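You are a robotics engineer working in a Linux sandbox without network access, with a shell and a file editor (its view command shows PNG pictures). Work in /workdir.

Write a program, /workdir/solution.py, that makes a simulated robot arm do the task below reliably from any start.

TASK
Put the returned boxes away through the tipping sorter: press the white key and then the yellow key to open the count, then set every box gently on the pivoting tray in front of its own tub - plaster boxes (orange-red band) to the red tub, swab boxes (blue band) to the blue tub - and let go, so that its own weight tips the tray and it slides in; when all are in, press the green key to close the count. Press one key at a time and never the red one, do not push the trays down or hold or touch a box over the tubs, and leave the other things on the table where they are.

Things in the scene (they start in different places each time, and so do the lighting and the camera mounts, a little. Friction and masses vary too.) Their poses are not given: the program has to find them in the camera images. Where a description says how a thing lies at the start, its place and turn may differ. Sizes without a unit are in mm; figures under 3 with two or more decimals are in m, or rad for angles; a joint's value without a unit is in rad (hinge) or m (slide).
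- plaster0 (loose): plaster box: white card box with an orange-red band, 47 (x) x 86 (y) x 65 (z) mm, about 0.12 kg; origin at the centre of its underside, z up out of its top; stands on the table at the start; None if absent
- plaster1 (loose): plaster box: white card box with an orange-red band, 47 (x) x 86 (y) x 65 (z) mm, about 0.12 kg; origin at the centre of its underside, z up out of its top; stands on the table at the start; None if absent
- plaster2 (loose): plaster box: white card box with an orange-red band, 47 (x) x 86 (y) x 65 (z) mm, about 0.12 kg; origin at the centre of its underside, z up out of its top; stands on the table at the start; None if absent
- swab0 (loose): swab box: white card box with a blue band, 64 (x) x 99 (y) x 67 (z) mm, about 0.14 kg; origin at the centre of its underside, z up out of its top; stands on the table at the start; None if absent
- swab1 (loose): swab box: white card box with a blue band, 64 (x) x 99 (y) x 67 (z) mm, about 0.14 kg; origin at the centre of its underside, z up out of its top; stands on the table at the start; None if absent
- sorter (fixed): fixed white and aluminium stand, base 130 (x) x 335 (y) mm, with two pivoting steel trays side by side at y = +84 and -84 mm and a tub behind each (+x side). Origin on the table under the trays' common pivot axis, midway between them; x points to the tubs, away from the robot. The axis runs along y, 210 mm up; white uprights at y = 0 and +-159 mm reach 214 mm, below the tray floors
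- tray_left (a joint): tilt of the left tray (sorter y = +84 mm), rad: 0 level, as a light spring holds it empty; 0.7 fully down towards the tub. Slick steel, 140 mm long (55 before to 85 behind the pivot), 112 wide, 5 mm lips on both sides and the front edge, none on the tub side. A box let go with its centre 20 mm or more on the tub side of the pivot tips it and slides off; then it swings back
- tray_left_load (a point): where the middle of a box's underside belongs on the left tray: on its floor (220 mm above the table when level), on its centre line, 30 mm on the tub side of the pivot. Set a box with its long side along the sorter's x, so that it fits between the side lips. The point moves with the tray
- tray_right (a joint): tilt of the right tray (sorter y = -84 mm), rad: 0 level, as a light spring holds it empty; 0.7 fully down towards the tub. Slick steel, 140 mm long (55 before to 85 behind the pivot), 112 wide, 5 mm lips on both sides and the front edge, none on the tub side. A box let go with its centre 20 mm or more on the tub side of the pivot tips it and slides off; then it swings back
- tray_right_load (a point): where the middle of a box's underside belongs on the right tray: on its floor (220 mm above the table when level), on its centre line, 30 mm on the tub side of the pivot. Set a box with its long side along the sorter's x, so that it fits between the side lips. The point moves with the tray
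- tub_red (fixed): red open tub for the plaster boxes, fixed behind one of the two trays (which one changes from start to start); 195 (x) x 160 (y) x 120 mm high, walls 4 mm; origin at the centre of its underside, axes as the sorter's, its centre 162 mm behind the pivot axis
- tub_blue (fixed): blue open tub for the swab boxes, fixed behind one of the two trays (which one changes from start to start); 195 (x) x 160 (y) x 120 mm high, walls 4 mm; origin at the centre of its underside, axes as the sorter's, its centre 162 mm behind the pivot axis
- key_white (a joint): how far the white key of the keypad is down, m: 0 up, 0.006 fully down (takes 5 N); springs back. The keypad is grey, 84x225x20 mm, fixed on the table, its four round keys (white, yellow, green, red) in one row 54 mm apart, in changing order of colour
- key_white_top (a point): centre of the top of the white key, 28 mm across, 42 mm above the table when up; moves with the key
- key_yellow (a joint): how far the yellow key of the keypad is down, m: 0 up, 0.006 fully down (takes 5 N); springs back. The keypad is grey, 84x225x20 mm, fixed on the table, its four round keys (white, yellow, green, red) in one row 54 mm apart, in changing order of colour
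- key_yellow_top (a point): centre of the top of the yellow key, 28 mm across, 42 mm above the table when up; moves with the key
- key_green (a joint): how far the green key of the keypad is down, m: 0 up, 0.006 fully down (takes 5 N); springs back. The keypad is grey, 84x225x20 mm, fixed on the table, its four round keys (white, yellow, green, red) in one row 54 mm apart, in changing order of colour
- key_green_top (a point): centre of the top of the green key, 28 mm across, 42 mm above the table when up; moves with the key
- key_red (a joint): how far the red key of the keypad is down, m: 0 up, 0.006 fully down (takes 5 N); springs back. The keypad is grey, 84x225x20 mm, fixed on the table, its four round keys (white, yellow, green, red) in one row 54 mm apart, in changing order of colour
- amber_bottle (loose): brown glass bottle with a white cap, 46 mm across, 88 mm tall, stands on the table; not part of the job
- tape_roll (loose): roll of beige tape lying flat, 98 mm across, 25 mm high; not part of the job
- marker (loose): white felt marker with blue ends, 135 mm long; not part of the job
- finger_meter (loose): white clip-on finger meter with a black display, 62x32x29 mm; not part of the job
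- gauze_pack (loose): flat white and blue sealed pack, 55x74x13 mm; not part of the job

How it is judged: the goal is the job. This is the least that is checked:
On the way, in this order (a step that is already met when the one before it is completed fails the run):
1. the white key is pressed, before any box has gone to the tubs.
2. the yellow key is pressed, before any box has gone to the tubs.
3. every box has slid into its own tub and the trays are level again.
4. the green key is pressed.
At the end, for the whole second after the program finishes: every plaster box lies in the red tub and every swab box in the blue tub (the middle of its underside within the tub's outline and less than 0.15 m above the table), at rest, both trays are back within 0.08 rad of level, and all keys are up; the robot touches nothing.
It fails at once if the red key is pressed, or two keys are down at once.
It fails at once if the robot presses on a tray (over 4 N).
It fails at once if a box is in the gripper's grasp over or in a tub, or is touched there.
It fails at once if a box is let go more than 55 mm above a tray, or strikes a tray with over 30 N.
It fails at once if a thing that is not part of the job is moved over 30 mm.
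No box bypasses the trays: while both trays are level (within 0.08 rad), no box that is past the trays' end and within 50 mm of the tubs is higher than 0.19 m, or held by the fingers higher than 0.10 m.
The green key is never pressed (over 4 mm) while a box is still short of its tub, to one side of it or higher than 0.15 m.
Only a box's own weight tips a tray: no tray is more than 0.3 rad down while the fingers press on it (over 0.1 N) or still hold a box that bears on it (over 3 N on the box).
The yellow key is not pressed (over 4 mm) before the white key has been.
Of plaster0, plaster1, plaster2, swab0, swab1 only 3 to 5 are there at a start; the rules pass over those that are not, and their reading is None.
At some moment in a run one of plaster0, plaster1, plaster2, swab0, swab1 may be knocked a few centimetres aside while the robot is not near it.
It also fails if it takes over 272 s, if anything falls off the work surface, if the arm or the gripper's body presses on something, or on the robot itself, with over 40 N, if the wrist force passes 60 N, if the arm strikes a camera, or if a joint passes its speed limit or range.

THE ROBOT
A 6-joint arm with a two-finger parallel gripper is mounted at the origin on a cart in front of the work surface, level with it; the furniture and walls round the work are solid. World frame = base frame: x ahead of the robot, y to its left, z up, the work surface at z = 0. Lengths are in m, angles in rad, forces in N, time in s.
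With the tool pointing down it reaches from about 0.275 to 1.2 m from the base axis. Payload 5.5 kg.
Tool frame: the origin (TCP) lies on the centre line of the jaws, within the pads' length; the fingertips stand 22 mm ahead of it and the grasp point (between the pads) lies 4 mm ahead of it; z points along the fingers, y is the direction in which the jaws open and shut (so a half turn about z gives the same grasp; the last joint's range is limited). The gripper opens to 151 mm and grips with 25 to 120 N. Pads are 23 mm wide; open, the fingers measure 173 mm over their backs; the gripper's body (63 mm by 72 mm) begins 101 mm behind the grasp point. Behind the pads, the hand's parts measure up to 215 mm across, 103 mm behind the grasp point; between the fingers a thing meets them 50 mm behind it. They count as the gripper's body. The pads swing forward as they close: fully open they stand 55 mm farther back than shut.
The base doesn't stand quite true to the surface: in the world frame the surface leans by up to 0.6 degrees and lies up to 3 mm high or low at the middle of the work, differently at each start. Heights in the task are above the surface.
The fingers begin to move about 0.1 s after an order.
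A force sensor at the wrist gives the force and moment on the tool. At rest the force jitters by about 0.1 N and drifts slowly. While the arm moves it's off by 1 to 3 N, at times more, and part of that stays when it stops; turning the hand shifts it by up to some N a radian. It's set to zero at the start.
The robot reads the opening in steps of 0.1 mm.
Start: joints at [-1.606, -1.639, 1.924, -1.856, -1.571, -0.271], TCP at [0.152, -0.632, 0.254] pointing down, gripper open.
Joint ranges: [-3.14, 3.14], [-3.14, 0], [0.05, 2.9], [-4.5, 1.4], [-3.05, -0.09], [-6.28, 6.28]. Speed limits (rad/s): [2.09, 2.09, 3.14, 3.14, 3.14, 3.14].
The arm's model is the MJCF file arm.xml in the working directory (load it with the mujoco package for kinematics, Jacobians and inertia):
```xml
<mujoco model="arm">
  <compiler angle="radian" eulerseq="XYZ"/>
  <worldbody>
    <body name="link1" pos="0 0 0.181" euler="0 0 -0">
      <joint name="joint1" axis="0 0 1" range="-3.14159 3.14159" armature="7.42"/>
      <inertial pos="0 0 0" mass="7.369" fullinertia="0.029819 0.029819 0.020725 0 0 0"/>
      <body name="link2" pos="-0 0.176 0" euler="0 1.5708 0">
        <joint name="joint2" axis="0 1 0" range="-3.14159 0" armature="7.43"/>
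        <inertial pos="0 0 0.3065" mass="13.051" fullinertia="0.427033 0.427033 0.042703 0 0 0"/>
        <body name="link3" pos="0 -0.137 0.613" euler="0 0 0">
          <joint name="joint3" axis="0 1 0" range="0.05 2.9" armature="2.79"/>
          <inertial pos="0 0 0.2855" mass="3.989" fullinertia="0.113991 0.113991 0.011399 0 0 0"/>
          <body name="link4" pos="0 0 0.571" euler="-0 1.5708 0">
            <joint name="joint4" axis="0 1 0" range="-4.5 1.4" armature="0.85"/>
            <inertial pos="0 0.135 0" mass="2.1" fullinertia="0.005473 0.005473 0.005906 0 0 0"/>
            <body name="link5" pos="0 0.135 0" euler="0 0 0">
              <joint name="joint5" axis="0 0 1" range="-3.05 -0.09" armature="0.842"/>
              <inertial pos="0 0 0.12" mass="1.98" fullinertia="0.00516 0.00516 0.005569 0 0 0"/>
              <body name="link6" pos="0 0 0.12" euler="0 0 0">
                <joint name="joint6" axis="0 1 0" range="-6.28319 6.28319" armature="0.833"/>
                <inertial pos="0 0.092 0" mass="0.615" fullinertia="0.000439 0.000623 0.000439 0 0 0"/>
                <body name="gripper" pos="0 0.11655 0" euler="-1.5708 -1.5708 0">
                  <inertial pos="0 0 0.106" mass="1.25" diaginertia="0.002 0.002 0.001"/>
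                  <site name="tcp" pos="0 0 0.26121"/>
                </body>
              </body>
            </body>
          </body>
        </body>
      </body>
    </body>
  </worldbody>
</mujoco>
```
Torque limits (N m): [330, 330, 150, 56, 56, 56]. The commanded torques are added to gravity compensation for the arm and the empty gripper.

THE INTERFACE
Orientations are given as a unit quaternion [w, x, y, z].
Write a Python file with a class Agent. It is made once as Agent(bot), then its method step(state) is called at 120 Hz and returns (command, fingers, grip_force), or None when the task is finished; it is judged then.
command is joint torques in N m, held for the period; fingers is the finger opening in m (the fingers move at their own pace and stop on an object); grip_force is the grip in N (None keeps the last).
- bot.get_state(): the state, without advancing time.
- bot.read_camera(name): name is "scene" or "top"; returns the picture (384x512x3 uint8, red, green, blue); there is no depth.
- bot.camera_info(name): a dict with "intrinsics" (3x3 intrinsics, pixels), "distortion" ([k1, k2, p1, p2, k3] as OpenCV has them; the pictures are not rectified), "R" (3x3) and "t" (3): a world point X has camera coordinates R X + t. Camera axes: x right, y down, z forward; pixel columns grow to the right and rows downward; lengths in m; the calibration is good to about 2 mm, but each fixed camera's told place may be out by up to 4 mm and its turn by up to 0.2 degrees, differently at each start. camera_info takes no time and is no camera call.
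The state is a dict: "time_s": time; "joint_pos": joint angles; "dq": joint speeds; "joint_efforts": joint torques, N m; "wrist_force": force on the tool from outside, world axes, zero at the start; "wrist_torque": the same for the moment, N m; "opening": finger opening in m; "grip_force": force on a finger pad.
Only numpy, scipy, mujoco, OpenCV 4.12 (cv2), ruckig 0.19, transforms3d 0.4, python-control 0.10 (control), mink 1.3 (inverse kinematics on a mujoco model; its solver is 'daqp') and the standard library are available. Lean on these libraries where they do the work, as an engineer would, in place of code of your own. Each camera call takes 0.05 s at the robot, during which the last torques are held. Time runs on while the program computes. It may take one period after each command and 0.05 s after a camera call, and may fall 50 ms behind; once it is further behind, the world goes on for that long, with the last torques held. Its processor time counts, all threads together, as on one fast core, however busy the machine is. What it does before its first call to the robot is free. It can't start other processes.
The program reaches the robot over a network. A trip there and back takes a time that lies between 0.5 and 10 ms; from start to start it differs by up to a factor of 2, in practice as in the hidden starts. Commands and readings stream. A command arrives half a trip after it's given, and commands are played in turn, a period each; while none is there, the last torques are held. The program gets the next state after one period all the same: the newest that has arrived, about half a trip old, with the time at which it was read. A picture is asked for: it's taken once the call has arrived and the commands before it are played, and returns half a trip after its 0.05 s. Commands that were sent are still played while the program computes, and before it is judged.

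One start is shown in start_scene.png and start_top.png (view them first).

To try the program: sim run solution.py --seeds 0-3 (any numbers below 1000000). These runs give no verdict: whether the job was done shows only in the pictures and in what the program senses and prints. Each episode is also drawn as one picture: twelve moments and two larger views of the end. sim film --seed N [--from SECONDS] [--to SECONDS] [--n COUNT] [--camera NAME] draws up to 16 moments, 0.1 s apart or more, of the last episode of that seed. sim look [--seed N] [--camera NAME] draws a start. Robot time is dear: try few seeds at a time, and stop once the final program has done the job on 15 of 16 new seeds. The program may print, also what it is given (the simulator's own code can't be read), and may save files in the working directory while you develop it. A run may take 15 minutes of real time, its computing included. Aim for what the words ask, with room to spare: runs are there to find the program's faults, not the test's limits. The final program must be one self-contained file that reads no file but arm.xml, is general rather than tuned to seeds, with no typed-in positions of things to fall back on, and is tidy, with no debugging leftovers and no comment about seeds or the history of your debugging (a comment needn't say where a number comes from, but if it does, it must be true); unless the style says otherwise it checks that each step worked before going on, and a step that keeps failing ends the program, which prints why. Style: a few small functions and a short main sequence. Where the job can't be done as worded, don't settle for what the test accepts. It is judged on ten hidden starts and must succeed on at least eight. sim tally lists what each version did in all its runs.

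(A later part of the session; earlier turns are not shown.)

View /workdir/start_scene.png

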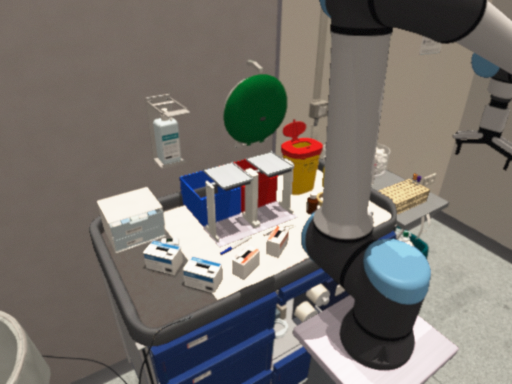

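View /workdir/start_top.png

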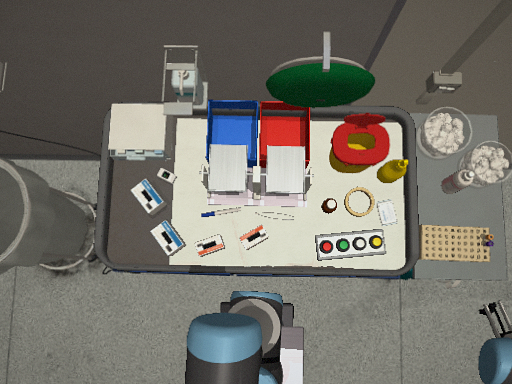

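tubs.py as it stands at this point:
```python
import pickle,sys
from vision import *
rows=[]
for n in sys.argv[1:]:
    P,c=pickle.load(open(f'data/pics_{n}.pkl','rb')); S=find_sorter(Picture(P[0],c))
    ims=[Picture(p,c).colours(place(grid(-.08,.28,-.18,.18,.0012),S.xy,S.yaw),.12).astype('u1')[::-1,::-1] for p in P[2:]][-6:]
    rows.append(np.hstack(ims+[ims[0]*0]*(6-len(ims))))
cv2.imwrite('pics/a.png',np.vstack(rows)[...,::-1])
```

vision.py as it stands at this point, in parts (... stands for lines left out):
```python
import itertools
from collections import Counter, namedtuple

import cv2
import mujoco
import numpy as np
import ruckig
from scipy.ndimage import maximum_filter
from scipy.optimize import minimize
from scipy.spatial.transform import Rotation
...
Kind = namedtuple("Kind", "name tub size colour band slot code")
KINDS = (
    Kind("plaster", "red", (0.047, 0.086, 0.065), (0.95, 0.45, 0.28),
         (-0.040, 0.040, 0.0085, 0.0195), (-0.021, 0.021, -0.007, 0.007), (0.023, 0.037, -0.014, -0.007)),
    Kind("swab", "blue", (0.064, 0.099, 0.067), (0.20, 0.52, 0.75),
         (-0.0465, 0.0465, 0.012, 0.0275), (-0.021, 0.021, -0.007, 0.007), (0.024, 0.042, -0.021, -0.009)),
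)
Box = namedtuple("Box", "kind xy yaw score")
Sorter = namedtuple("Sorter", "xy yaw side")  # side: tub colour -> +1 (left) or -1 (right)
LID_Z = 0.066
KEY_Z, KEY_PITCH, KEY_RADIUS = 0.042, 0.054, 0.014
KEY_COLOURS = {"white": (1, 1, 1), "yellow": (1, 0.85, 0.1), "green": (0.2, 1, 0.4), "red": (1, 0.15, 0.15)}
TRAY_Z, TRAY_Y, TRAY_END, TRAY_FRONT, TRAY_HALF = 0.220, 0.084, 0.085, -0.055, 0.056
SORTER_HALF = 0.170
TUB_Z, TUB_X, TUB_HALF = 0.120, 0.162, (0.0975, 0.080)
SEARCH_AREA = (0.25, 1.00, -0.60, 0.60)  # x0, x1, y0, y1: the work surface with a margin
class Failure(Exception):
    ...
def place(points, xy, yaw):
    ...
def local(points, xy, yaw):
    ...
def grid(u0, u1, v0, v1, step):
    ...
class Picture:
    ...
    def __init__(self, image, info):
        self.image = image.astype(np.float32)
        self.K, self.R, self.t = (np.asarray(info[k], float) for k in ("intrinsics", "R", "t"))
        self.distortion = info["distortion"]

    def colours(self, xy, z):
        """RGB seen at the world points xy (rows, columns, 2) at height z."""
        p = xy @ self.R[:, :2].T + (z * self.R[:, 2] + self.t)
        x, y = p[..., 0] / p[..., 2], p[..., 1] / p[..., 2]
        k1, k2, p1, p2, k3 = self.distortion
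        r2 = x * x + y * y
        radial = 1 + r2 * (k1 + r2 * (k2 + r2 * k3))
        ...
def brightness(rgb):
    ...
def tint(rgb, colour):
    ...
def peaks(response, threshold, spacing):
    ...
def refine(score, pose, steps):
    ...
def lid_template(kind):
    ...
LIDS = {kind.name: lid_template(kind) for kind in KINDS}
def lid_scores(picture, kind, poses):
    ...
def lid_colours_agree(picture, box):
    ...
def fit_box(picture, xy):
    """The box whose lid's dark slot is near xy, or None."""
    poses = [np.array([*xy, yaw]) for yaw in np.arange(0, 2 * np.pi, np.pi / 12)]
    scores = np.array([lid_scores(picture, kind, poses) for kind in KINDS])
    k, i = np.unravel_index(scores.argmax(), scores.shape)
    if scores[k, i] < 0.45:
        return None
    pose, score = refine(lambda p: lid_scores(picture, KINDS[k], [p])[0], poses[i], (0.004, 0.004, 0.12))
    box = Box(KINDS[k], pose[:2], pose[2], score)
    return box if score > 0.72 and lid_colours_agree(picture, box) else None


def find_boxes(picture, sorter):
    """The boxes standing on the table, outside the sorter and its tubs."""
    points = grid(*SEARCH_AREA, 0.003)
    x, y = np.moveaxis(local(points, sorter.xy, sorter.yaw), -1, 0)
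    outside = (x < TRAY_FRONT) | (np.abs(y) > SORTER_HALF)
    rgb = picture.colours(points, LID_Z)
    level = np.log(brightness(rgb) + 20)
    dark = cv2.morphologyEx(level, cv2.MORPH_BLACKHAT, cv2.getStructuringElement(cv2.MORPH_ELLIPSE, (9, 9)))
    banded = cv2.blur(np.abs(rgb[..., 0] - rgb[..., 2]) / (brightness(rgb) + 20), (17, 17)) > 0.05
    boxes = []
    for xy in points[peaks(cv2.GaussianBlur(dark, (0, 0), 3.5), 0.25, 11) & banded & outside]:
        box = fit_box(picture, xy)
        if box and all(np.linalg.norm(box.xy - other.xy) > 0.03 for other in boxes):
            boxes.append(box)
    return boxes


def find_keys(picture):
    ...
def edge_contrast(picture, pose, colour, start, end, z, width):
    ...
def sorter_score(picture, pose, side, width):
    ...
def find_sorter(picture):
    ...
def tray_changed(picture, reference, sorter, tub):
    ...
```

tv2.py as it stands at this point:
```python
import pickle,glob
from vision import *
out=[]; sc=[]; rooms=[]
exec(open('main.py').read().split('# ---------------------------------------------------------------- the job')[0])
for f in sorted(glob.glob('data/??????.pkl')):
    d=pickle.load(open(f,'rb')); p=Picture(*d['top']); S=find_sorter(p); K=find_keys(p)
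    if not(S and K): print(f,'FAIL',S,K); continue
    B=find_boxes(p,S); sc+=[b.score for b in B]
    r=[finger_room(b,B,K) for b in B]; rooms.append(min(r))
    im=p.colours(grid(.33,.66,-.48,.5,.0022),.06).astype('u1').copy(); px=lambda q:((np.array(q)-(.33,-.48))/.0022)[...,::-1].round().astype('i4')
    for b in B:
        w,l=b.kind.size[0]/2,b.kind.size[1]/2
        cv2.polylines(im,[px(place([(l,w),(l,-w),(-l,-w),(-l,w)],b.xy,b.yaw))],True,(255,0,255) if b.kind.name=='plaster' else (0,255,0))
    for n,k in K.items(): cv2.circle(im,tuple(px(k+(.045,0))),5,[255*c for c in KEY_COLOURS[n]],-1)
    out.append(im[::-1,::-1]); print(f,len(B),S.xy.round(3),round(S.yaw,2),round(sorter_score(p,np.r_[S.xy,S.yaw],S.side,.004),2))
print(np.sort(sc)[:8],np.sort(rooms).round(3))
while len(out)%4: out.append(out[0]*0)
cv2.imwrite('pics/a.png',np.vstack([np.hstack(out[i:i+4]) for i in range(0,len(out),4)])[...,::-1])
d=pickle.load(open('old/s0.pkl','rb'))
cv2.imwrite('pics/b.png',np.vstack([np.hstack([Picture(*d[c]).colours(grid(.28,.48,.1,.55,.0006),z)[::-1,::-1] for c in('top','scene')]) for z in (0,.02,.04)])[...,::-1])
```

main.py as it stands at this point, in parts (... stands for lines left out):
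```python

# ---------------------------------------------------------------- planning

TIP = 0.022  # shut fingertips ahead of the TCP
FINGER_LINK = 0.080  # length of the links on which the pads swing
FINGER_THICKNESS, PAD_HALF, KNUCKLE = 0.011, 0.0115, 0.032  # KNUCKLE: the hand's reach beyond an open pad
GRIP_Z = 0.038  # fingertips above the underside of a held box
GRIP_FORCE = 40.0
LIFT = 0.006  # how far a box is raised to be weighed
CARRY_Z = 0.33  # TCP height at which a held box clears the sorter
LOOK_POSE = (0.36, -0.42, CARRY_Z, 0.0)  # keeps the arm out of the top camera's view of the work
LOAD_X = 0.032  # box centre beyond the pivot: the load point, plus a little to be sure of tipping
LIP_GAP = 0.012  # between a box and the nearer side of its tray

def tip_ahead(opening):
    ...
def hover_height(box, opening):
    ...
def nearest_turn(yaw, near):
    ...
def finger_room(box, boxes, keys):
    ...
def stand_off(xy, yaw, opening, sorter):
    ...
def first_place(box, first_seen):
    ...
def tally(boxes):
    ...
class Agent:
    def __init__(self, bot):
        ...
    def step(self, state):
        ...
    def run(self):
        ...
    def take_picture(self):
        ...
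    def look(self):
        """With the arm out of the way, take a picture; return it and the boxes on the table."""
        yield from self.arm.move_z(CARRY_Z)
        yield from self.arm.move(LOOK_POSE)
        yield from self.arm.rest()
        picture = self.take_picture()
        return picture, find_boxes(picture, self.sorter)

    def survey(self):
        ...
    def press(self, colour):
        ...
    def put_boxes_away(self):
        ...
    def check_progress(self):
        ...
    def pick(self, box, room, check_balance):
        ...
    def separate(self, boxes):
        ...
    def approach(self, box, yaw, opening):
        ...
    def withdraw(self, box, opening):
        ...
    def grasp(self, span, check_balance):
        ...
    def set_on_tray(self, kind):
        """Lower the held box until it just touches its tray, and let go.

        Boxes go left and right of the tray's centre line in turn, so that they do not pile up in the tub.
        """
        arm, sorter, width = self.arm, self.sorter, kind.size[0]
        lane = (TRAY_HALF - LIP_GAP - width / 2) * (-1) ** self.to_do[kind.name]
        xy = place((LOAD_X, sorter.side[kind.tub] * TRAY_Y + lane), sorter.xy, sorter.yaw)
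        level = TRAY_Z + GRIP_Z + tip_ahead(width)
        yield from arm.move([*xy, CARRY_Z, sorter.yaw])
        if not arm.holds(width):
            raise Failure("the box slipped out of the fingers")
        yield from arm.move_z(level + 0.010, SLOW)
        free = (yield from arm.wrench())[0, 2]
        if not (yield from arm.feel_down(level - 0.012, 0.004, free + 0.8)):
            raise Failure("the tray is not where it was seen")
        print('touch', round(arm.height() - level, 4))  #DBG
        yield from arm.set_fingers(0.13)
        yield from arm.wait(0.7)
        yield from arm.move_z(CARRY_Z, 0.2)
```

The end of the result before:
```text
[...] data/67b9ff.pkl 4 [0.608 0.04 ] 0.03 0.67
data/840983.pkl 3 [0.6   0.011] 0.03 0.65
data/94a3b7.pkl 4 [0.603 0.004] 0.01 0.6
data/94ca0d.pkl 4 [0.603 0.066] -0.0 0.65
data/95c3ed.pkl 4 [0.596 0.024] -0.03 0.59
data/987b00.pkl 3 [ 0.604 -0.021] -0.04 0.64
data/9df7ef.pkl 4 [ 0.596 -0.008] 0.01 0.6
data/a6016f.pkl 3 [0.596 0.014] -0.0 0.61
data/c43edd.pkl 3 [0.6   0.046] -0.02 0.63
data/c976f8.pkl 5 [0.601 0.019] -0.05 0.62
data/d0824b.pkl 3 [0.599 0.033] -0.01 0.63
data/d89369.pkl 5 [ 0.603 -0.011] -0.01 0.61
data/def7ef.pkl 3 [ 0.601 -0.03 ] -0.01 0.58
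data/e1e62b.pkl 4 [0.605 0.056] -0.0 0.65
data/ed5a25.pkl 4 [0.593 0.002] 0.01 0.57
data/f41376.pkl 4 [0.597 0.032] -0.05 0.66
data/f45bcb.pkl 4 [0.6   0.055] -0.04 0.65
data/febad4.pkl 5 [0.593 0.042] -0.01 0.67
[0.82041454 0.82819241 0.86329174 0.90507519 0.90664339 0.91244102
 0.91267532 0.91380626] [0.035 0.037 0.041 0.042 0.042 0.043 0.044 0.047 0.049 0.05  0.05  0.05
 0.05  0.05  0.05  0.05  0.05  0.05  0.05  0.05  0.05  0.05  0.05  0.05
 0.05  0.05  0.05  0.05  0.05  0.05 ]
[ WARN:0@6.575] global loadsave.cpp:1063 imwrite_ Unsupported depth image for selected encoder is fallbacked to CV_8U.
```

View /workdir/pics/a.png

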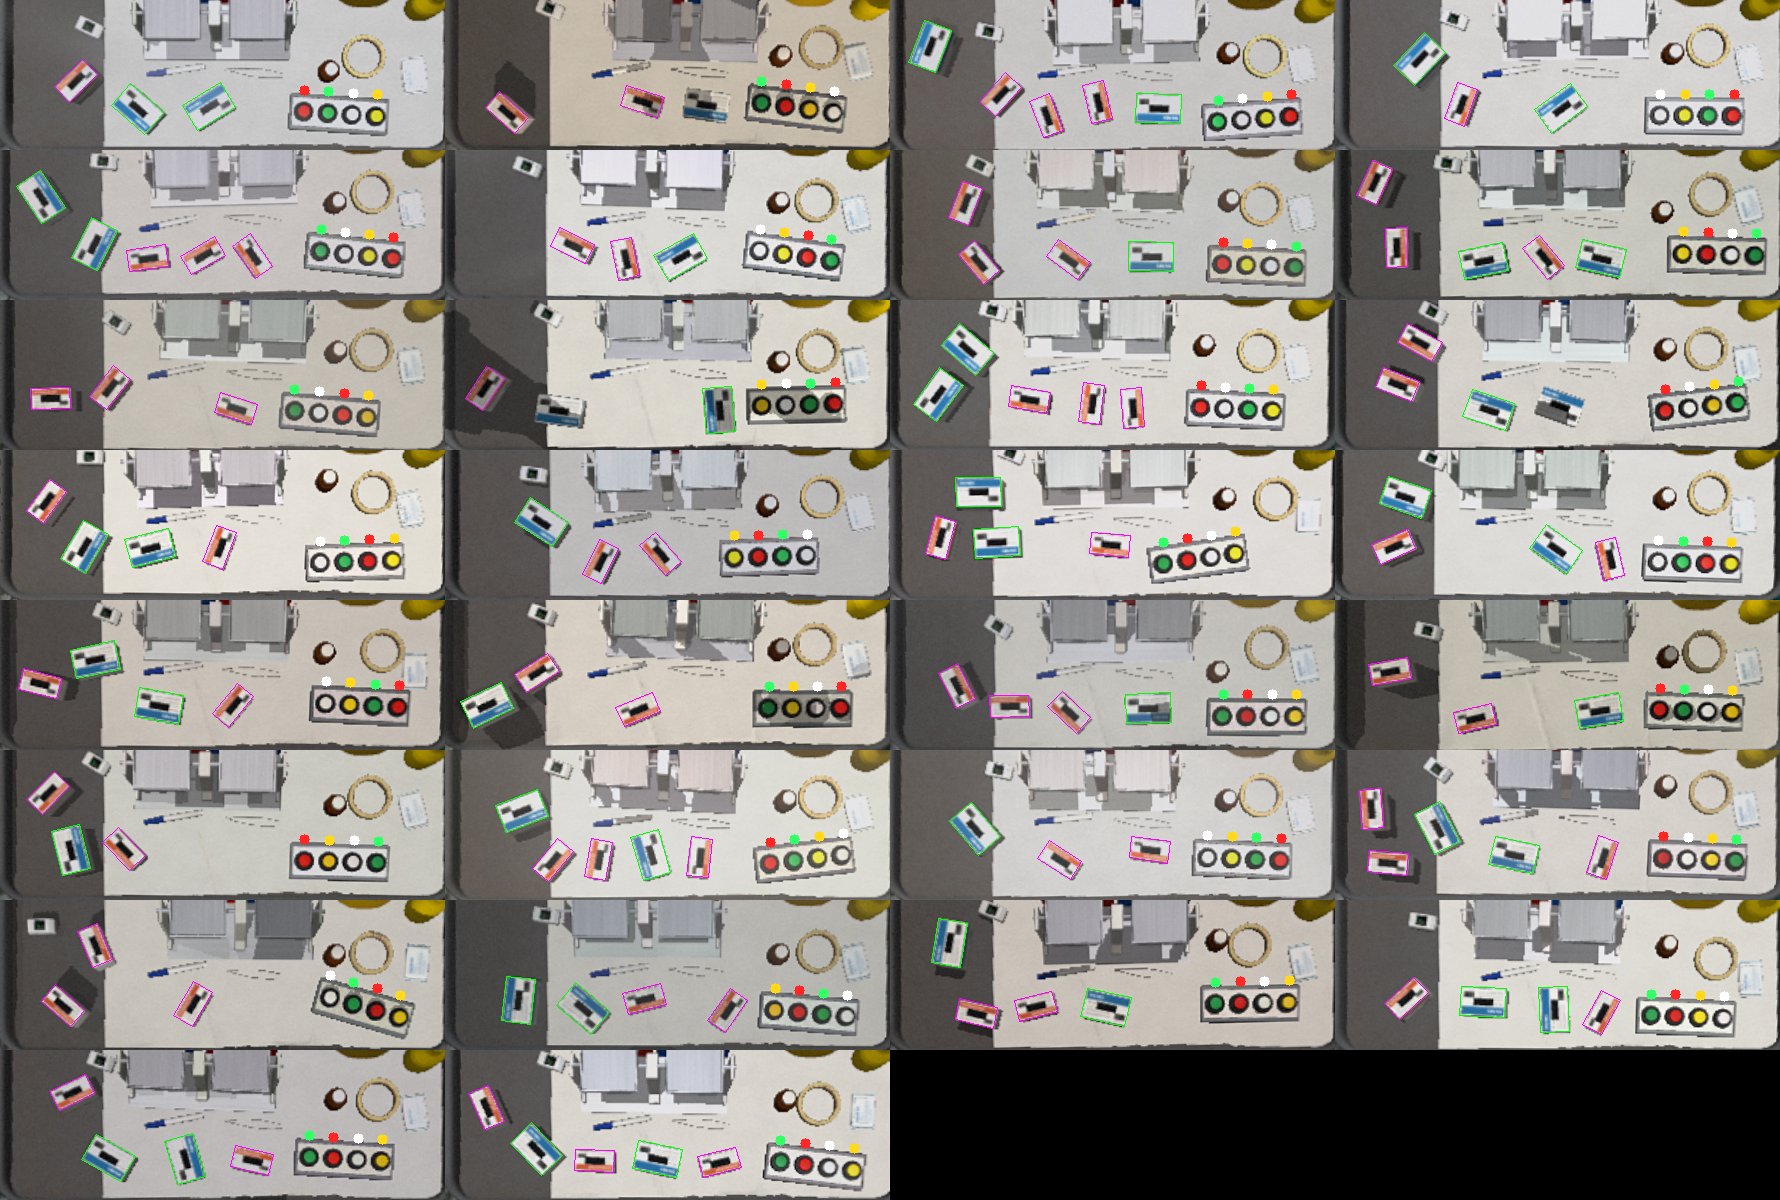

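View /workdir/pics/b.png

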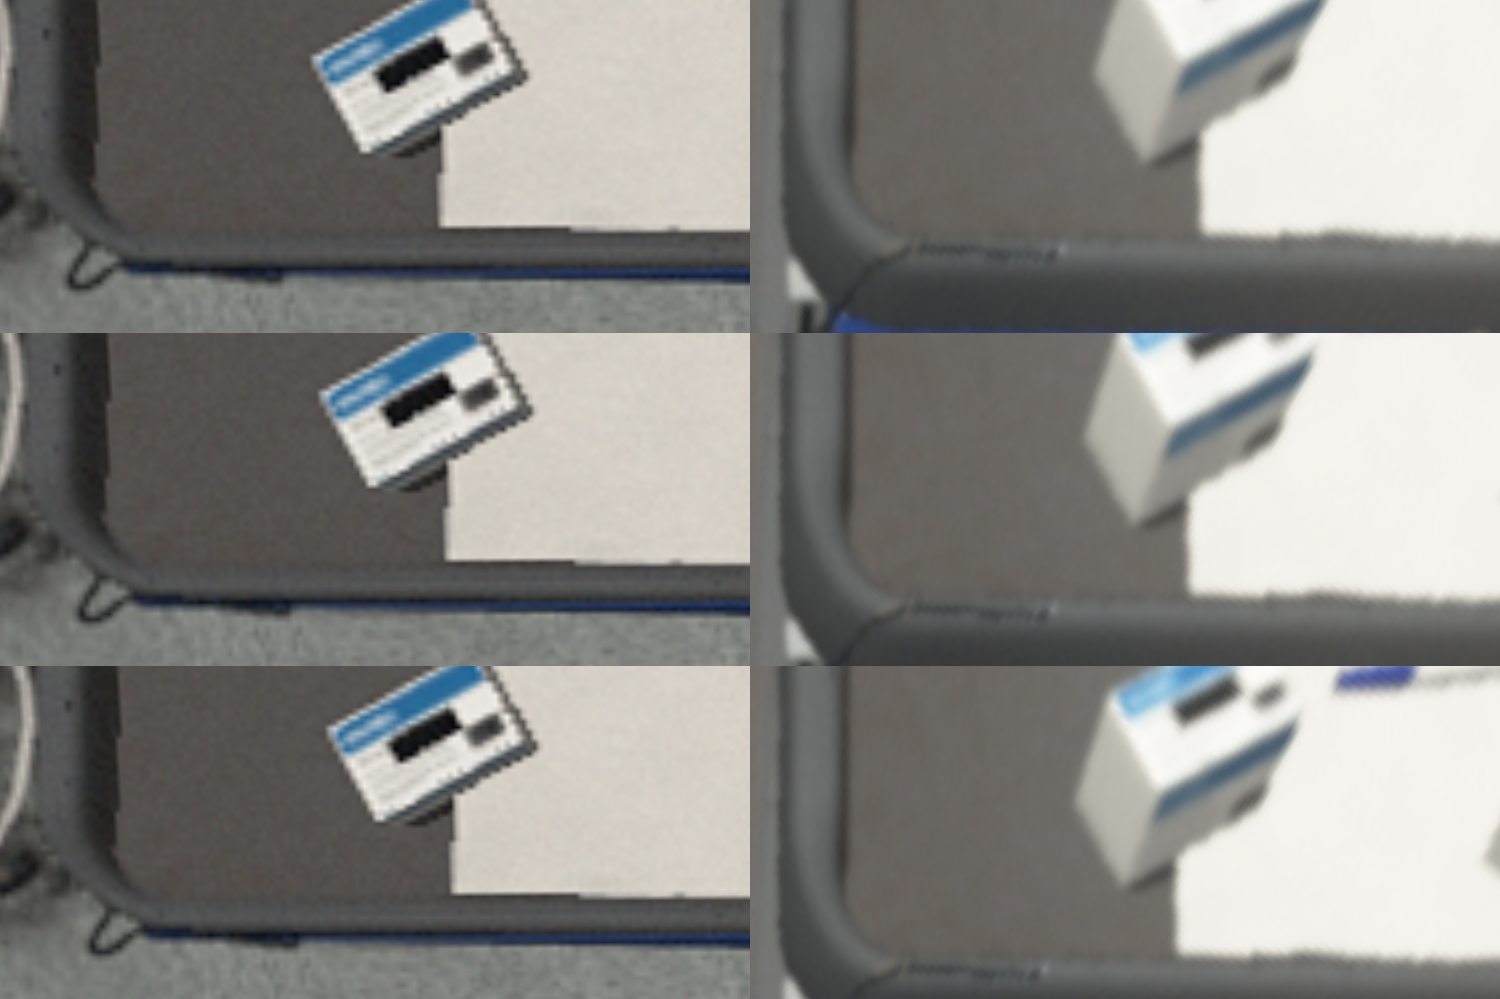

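```bash
cd /workdir; python - <<'E'
v=open('vision.py').read()
v=v.replace('''        self.distortion = info["distortion"]
''','''        self.distortion = info["distortion"]

    def without_shadows(self):
        """A copy divided by the local white level, so that only small dark marks stay dark."""
        white = cv2.morphologyEx(brightness(self.image), cv2.MORPH_CLOSE, np.ones((6, 6)), anchor=(2, 2))
        even = copy.copy(self)
        even.image = 255 * self.image / (white[..., None] + 1)
        return even
''').replace("np.ones((6, 6)), anchor=(2, 2))","np.ones((7, 7)))").replace("import itertools","import copy\nimport itertools")
a=v.index("    rgb = picture.colours(points, LID_Z)"); b=v.index("        box = fit_box")
v=v[:a]+'''    picture = picture.without_shadows()
    rgb = picture.colours(points, LID_Z)
    dark = cv2.GaussianBlur(1 - brightness(rgb) / 255, (0, 0), 3)
    banded = cv2.blur(np.abs(rgb[..., 0] - rgb[..., 2]) / 255, (17, 17)) > 0.05
    boxes = []
    for xy in points[peaks(dark, 0.2, 9) & banded & outside]:
'''+v[b:]
open('vision.py','w').write(v)
E
cat > tv3.py <<'E'
import pickle,glob,time
import vision
from vision import *
orig=vision.lid_colours_agree; rej=[]
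src=open('vision.py').read().replace("return box if score > 0.72 and lid_colours_agree(picture, box) else None","ok=lid_colours_agree(picture, box); ALL.append((round(score,2),bool(ok),box.kind.name,box.xy.round(2).tolist())); return box if ok and score>.72 else None")
ALL=[]; exec(src)
n=[];T=[]
for f in sorted(glob.glob('data/??????.pkl'))+sorted(glob.glob('old/*.pkl')):
    d=pickle.load(open(f,'rb')); p=Picture(*d['top']); S=find_sorter(p); t=time.time(); n.append(len(find_boxes(p,S))); T.append(time.time()-t)
print(n,max(T))
print('colour ok',sorted(a for a in ALL if a[1])[:16]); print('colour bad',sorted(a for a in ALL if not a[1])[-10:])
E
python tv3.py; python tv2.py 2>&1| tail -6
```

View /workdir/pics/a.png

```text
[3, 3, 5, 3, 5, 3, 4, 5, 3, 3, 5, 4, 4, 3, 4, 4, 4, 3, 4, 3, 3, 5, 3, 5, 3, 4, 4, 4, 4, 5, 3, 3, 4, 4, 5, 5, 4, 5, 5, 5, 4, 4] 0.31690120697021484
colour ok [(np.float64(0.52), True, 'swab', [0.83, 0.2]), (np.float64(0.53), True, 'swab', [0.83, 0.22]), (np.float64(0.56), True, 'plaster', [0.4, -0.24]), (np.float64(0.56), True, 'plaster', [0.42, -0.28]), (np.float64(0.57), True, 'plaster', [0.4, -0.24]), (np.float64(0.57), True, 'plaster', [0.4, -0.23]), (np.float64(0.57), True, 'plaster', [0.41, -0.21]), (np.float64(0.57), True, 'plaster', [0.41, -0.21]), (np.float64(0.57), True, 'plaster', [0.41, -0.16]), (np.float64(0.57), True, 'plaster', [0.42, -0.35]), (np.float64(0.57), True, 'plaster', [0.42, -0.22]), (np.float64(0.57), True, 'plaster', [0.43, -0.31]), (np.float64(0.57), True, 'plaster', [0.43, -0.28]), (np.float64(0.57), True, 'plaster', [0.84, 0.21]), (np.float64(0.58), True, 'plaster', [0.4, -0.2]), (np.float64(0.58), True, 'plaster', [0.41, -0.27])]
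colour bad [(np.float64(0.71), False, 'plaster', [0.5, 0.16]), (np.float64(0.71), False, 'plaster', [0.97, -0.58]), (np.float64(0.71), False, 'swab', [0.48, 0.28]), (np.float64(0.72), False, 'plaster', [0.49, 0.15]), (np.float64(0.72), False, 'plaster', [0.56, 0.28]), (np.float64(0.72), False, 'plaster', [0.58, 0.28]), (np.float64(0.73), False, 'plaster', [0.53, 0.27]), (np.float64(0.73), False, 'plaster', [0.62, -0.41]), (np.float64(0.75), False, 'plaster', [0.44, 0.32]), (np.float64(0.76), False, 'plaster', [0.54, 0.27])]
data/f45bcb.pkl 4 [0.6   0.055] -0.04 0.65
data/febad4.pkl 5 [0.593 0.042] -0.01 0.67
[0.89982295 0.91015577 0.91208827 0.91754055 0.91904753 0.9198311
 0.92169166 0.9218927 ] [0.036 0.037 0.041 0.042 0.042 0.043 0.044 0.047 0.049 0.05  0.05  0.05
 0.05  0.05  0.05  0.05  0.05  0.05  0.05  0.05  0.05  0.05  0.05  0.05
 0.05  0.05  0.05  0.05  0.05  0.05 ]
```

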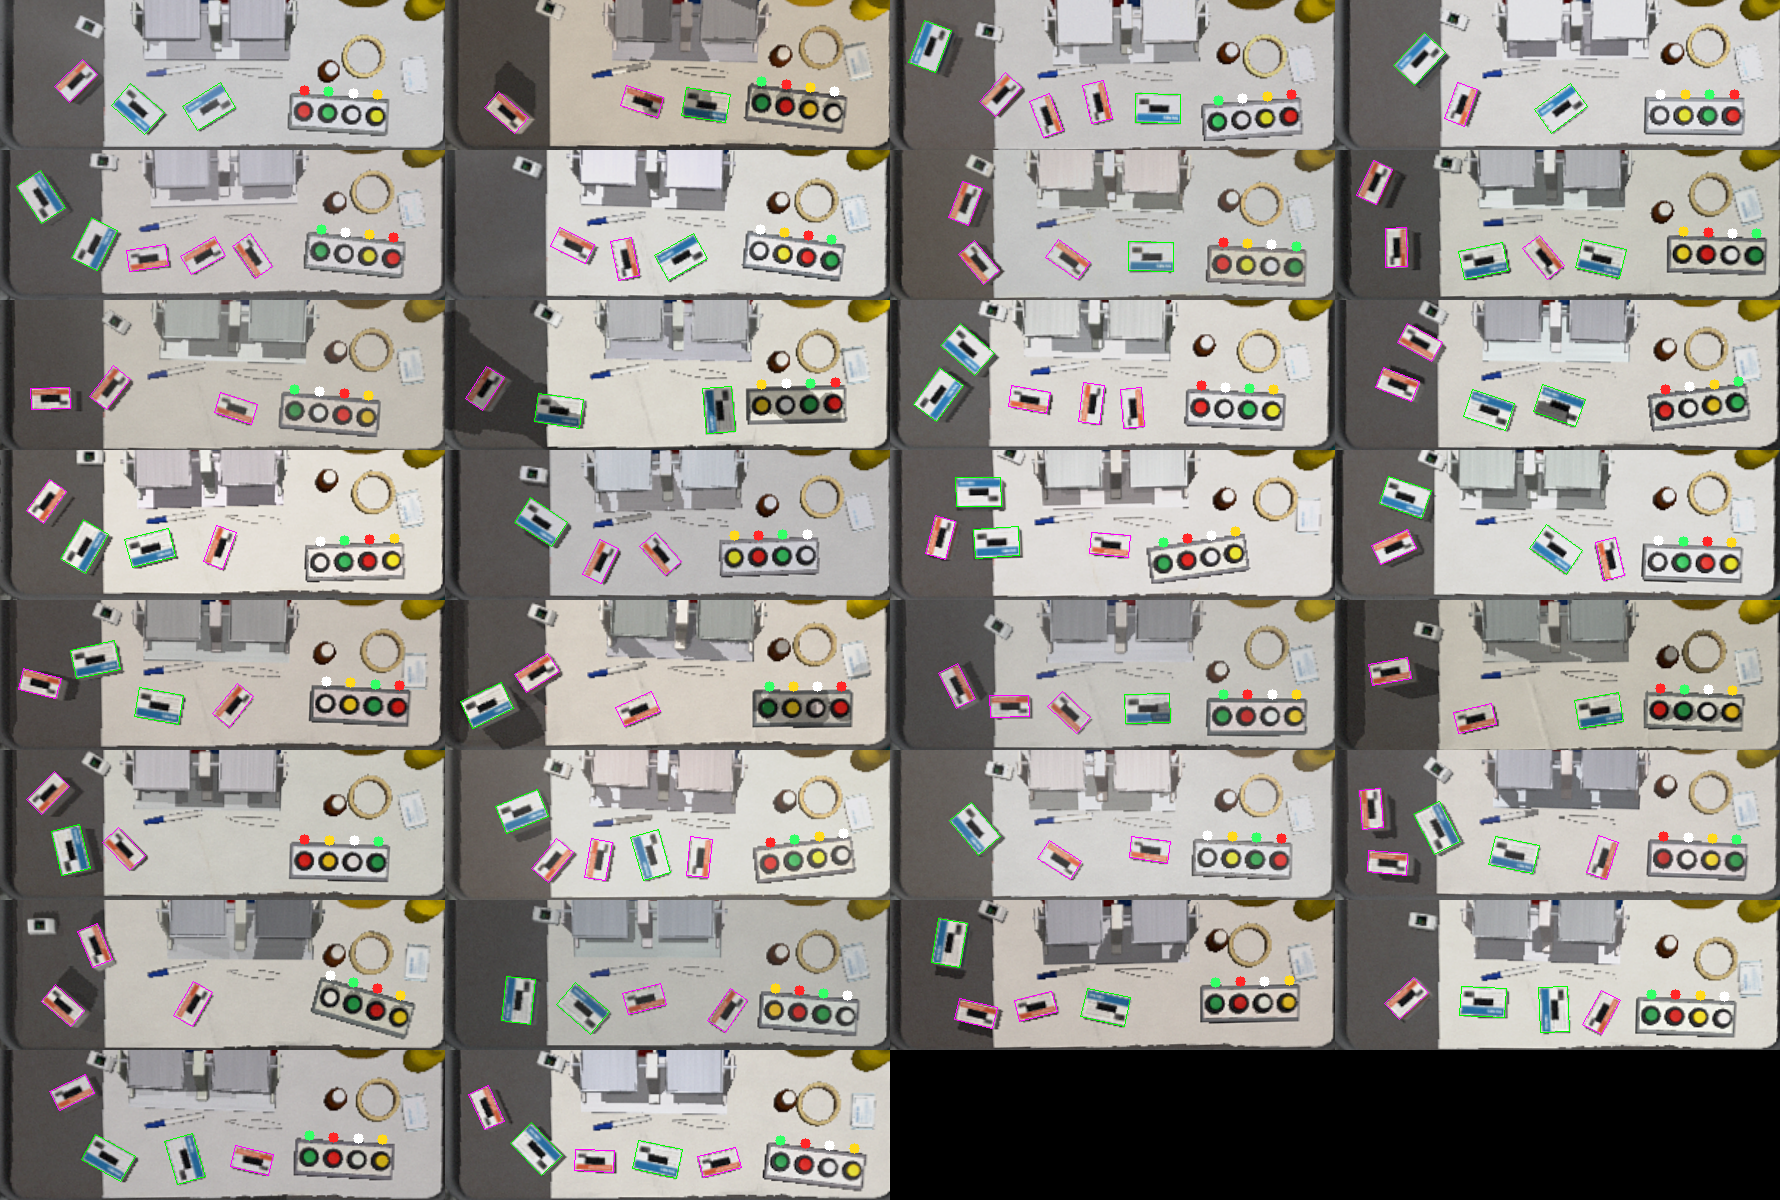

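```bash
cd /workdir; python - <<'E'
v=open('vision.py').read()
a=v.index("    boxes = []\n    for xy in points[peaks(dark"); b=v.index("    return boxes\n")
v=v[:a]+'''    fits = filter(None, (fit_box(picture, xy) for xy in points[peaks(dark, 0.2, 9) & banded & outside]))
    boxes = []
    for box in sorted(fits, key=lambda b: -b.score):
        if all(np.linalg.norm(box.xy - other.xy) > 0.04 for other in boxes):
            boxes.append(box)
'''+v[b:]
v=v.replace("score > 0.72 and","score > 0.78 and")
open('vision.py','w').write(v)
s=open('main.py').read()
s=s.replace("""        yield from self.arm.move(LOOK_POSE)""","""        self.arm.fingers = WIDE_OPEN
        yield from self.arm.move(LOOK_POSE)""").replace("set_fingers(0.13)","set_fingers(WIDE_OPEN)").replace("GRIP_FORCE = 40.0","GRIP_FORCE, WIDE_OPEN = 40.0, 0.13")
open('main.py','w').write(s)
E
sed -i 's/score > 0.72 and lid/score > 0.78 and lid/; s/a\[1\])\[:16\]/a[1] and a[0]<.89)[-6:]/' tv3.py; python tv3.py
cat > fault.py <<'E'

class Agent(Agent):
    n=0
    def pick(s,box,room,check_balance):
        if check_balance:
            d=[(0.032,0.004),(0.01,0.03),(0,0),(0,0),(0,0),(0,0),(0,0)][s.n]; s.n+=1
            print('INJECT',d); box=box._replace(xy=place(d,box.xy,box.yaw))
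        return (yield from super().pick(box,room,check_balance))
E
cat > fault2.py <<'E'

class Agent(Agent):
    def run(s):
        a=s.arm
        yield from s.survey()
        B=s.first_seen; b=min(B,key=lambda b:abs(b.xy[1]-.057)); o=min(B,key=lambda b:abs(b.xy[1]+.038))
        yield from s.approach(o,nearest_turn(o.yaw,0),.07); yield from s.grasp(.047,False)
        yield from a.move([*place((0,-.064),b.xy,nearest_turn(b.yaw,0)),a.pose[2],nearest_turn(b.yaw,0)],.04); yield from a.move_z(a.pose[2]-.006,.01)
        yield from a.set_fingers(.053); yield from s.withdraw(o,.06)
        _,C=yield from s.look(); print([(c.kind.name,c.xy.round(3),round(finger_room(c,C,s.keys),3)) for c in C])
        print((yield from s.separate(C)))
        _,C=yield from s.look(); print([(c.kind.name,c.xy.round(3),round(finger_room(c,C,s.keys),3)) for c in C])
E
sed -i 's/(0,-.064)/(0,-.073)/; s/set_fingers(.053)/set_fingers(.051)/' fault2.py
cat vision.py motion.py main.py dbg.py > dev.py; cat dev.py fault.py > f1.py; cat dev.py fault2.py > f2.py
sim run f1.py --seeds 3; sim run f2.py --seeds 5; sim run dev.py --seeds 6-7
```

```text
[3, 3, 5, 3, 5, 3, 4, 5, 3, 3, 5, 4, 4, 3, 4, 4, 4, 3, 4, 3, 3, 5, 3, 5, 3, 4, 4, 4, 4, 5, 3, 3, 4, 4, 5, 5, 4, 5, 5, 5, 4, 4] 0.30553340911865234
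colour ok [(np.float64(0.63), True, 'plaster', [0.41, -0.34]), (np.float64(0.63), True, 'plaster', [0.73, -0.25]), (np.float64(0.65), True, 'plaster', [0.73, -0.25]), (np.float64(0.66), True, 'plaster', [0.5, 0.36]), (np.float64(0.66), True, 'swab', [0.44, 0.27]), (np.float64(0.7), True, 'swab', [0.53, 0.27])]
colour bad [(np.float64(0.71), False, 'plaster', [0.5, 0.16]), (np.float64(0.71), False, 'plaster', [0.97, -0.58]), (np.float64(0.71), False, 'swab', [0.48, 0.28]), (np.float64(0.72), False, 'plaster', [0.49, 0.15]), (np.float64(0.72), False, 'plaster', [0.56, 0.28]), (np.float64(0.72), False, 'plaster', [0.58, 0.28]), (np.float64(0.73), False, 'plaster', [0.53, 0.27]), (np.float64(0.73), False, 'plaster', [0.62, -0.41]), (np.float64(0.75), False, 'plaster', [0.44, 0.32]), (np.float64(0.76), False, 'plaster', [0.54, 0.27])]
seed 3: ran (156.42 s, 1.34 s of it while the program computed)
  peaks (forces smoothed over 0.04 s; joint_speed as a share of its limit): {'wrist_N': 10.62, 'joint_speed': 0.62}
  printed:
    key white -0.005 0.0061 True
    key yellow -0.0049 0.006 True
    t=19.6 [('p', 426, 227, 5.3, 0.94), ('s', 422, 386, 1.97, 0.94), ('s', 533, 318, 3.64, 0.93), ('p', 434, -113, 5.05, 0.93), ('p', 430, 31, 3.07, 0.92)]
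    INJECT (0.032, 0.004)
    pick plaster [0.447 0.203] room 0.05
    weight 1.58 offset 0.0339 open 0.045877999999999995
    The box hangs off centre or did not come up; setting it down and looking again.
    t=35.2 [('p', 426, 228, 5.32, 0.94), ('s', 400, 428, 1.87, 0.93), ('s', 533, 318, 3.64, 0.93), ('p', 434, -113, 5.04, 0.93), ('p', 429, 31, 3.07, 0.92)]
    pick plaster [0.426 0.228] room 0.05
    weight 1.67 offset 0.0035 open 0.045877999999999995
    touch 0.0021
    t=55.4 [('s', 400, 428, 1.86, 0.93), ('s', 533, 318, 3.63, 0.93), ('p', 434, -113, 5.04, 0.93), ('p', 429, 31, 3.07, 0.92)]
    INJECT (0.01, 0.03)
    pick swab [0.368 0.429] room 0.05
    A finger met something on the way down; looking again.
    t=66.4 [('s', 401, 428, 1.86, 0.94), ('s', 533, 318, 3.64, 0.93), ('p', 434, -113, 5.04, 0.93), ('p', 429, 31, 3.07, 0.92)]
    pick swab [0.401 0.428] room 0.05
    weight 1.68 offset 0.0032 open 0.06328
    touch 0.0013
    t=87.3 [('s', 533, 318, 3.63, 0.93), ('p', 434, -113, 5.04, 0.93), ('p', 430, 31, 3.07, 0.92)]
    INJECT (0, 0)
    pick swab [0.533 0.318] room 0.05
    weight 1.13 offset 0.005 open 0.06328
    touch 0.0003
    t=107.8 [('p', 434, -113, 5.04, 0.93), ('p', 430, 31, 3.07, 0.92)]
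    INJECT (0, 0)
    pick plaster [ 0.434 -0.113] room 0.05
    weight 1.12 offset 0.0027 open 0.045877999999999995
    touch 0.0029
    t=127.5 [('p', 430, 31, 3.07, 0.92)]
    INJECT (0, 0)
    pick plaster [0.43  0.031] room 0.05
    weight 1.41 offset 0.0004 open 0.045877999999999995
    touch 0.0025
    t=146.8 []
    key green -0.0047 0.006 True
    Done: all boxes are put away and the count is closed.
    LOG 64983
seed 3 drawn, picture: /workdir/pics/film_49_3.png
1 run
seed 5: ran (34.79 s, 0.81 s of it while the program computed)
  peaks (forces smoothed over 0.04 s; joint_speed as a share of its limit): {'wrist_N': 7.53, 'joint_speed': 0.61}
  printed:
    weight 1.44 offset 0.0018 open 0.045991
    [('plaster', array([0.56 , 0.348]), np.float64(0.05)), ('plaster', array([0.41 , 0.178]), np.float64(0.05)), ('plaster', array([ 0.422, -0.015]), np.float64(0.018)), ('swab', array([0.419, 0.057]), np.float64(0.018)), ('swab', array([0.428, 0.28 ]), np.float64(0.023))]
    No room for the fingers between the boxes; moving the knocked one back.
    weight 1.48 offset 0.002 open 0.085315
    True
    [('plaster', array([0.56 , 0.348]), np.float64(0.05)), ('plaster', array([ 0.42 , -0.037]), np.float64(0.038)), ('plaster', array([0.41 , 0.178]), np.float64(0.05)), ('swab', array([0.419, 0.057]), np.float64(0.032)), ('swab', array([0.428, 0.28 ]), np.float64(0.023))]
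    LOG a6c31
seed 5 drawn, picture: /workdir/pics/film_50_5.png
1 run
seed 6: ran (129.61 s, 0.96 s of it while the program computed)
  peaks (forces smoothed over 0.04 s; joint_speed as a share of its limit): {'wrist_N': 11.29, 'joint_speed': 0.53}
  printed:
    key white 0.0031 0.0061 True
    key yellow 0.0028 0.006 True
    t=18.0 [('p', 416, 167, 1.32, 0.94), ('s', 544, 349, 5.39, 0.94), ('p', 430, 55, 3.0, 0.93), ('s', 421, 427, 3.02, 0.92), ('p', 424, -133, 0.06, 0.92)]
    pick plaster [0.416 0.167] room 0.05
    weight 1.43 offset 0.0033 open 0.046895
    touch -0.0013
    t=38.8 [('s', 544, 349, 5.39, 0.94), ('p', 443, 102, 3.06, 0.93), ('s', 421, 427, 3.02, 0.92), ('p', 424, -133, 0.06, 0.92)]
    pick swab [0.544 0.349] room 0.05
    weight 1.91 offset 0.0023 open 0.06350599999999999
    touch -0.0006
    t=59.9 [('p', 443, 102, 3.06, 0.93), ('s', 421, 427, 3.02, 0.92), ('p', 424, -133, 0.06, 0.92)]
    pick plaster [0.443 0.102] room 0.05
    weight 1.55 offset 0.0014 open 0.046217
    touch -0.0013
    t=80.1 [('p', 424, -133, 0.06, 0.92), ('s', 421, 427, 3.02, 0.92)]
    pick plaster [ 0.424 -0.133] room 0.05
    weight 1.37 offset 0.0002 open 0.046217
    touch -0.0012
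    t=99.5 [('s', 421, 427, 3.02, 0.92)]
    pick swab [0.421 0.427] room 0.05
    weight 1.54 offset 0.002 open 0.06350599999999999
    touch -0.0018
    t=121.1 []
    key green 0.003 0.006 True
    Done: all boxes are put away and the count is closed.
    LOG 5f44e
seed 7: ran (132.21 s, 1.24 s of it while the program computed)
  peaks (forces smoothed over 0.04 s; joint_speed as a share of its limit): {'wrist_N': 11.06, 'joint_speed': 0.65}
  printed:
    key white -0.001 0.0061 True
    key yellow -0.0019 0.006 True
    t=19.3 [('p', 564, 329, 4.54, 0.95), ('p', 438, 343, 0.42, 0.95), ('p', 422, 241, 0.44, 0.94), ('s', 415, -78, 1.81, 0.92), ('s', 437, 42, 1.54, 0.89)]
    pick plaster [0.564 0.329] room 0.05
    weight 1.54 offset 0.0038 open 0.046217
    touch -0.0025
    t=40.8 [('p', 438, 343, 0.42, 0.95), ('p', 421, 241, 0.43, 0.94), ('s', 415, -78, 1.81, 0.92), ('s', 437, 42, 1.54, 0.89)]
    pick swab [ 0.415 -0.078] room 0.05
    weight 1.54 offset 0.0025 open 0.06339299999999999
    touch 0.0024
    t=60.6 [('p', 438, 343, 0.42, 0.95), ('p', 421, 241, 0.44, 0.94), ('s', 437, 42, 1.54, 0.89)]
    pick swab [0.437 0.042] room 0.05
    weight 1.28 offset 0.0008 open 0.06339299999999999
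    touch 0.0012
    t=81.1 [('p', 438, 343, 0.42, 0.95), ('p', 421, 241, 0.44, 0.94)]
    pick plaster [0.421 0.241] room 0.04
    weight 0.82 offset 0.0104 open 0.046217
    touch -0.001
    t=101.6 [('p', 438, 343, 0.42, 0.95)]
    pick plaster [0.438 0.343] room 0.05
    weight 1.52 offset 0.0043 open 0.046217
    touch -0.0022
    t=123.0 []
    key green -0.0024 0.006 True
    Done: all boxes are put away and the count is closed.
    LOG 4f5f0
seed 6 drawn, picture: /workdir/pics/film_52_6.png
seed 7 drawn, picture: /workdir/pics/film_52_7.png
2 run
```

```bash
cd /workdir; python tubs.py 64983 5f44e 4f5f0; python - <<'E'
import pickle,numpy as np
for n in ('64983','5f44e','4f5f0'):
    L=pickle.load(open(f'data/log_{n}.pkl','rb')); t=np.array([l['time_s'] for l in L]); F=np.array([l['wrist_force'][2] for l in L]); tag=np.array([l['tag'] for l in L]); op=np.array([l['opening'] for l in L])
    for i in range(1,len(L)-1):
        if tag[i]=='set_on_tray' and op[i+1]>op[i]+4e-4 and op[i]-op[i-10]<4e-4:
            print(n,round(t[i],1),'peak tray force',round(F[i-40:i+60].max()-F[i-120:i-50].mean(),2))
    print('max err',max(np.linalg.norm(l['pos']-l['pose'][:3]) for l in L),'max raw F',max(np.linalg.norm(l['wrist_force']) for l in L))
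E
```

View /workdir/pics/a.png

```text
64983 50.9 peak tray force 2.05
64983 83.2 peak tray force 1.89
64983 103.8 peak tray force 1.87
64983 122.9 peak tray force 1.71
64983 142.3 peak tray force 1.85
max err 0.0020006174125778335 max raw F 19.303466086787505
5f44e 34.6 peak tray force 1.72
5f44e 55.4 peak tray force 2.19
5f44e 75.8 peak tray force 2.04
5f44e 95.4 peak tray force 2.08
5f44e 116.6 peak tray force 2.09
max err 0.0010857268825602802 max raw F 15.022240066517003
4f5f0 36.7 peak tray force 1.91
4f5f0 56.2 peak tray force 2.24
4f5f0 76.7 peak tray force 2.06
4f5f0 97.5 peak tray force 1.85
4f5f0 119.0 peak tray force 2.03
max err 0.0011587059627024576 max raw F 14.724116690817393
```

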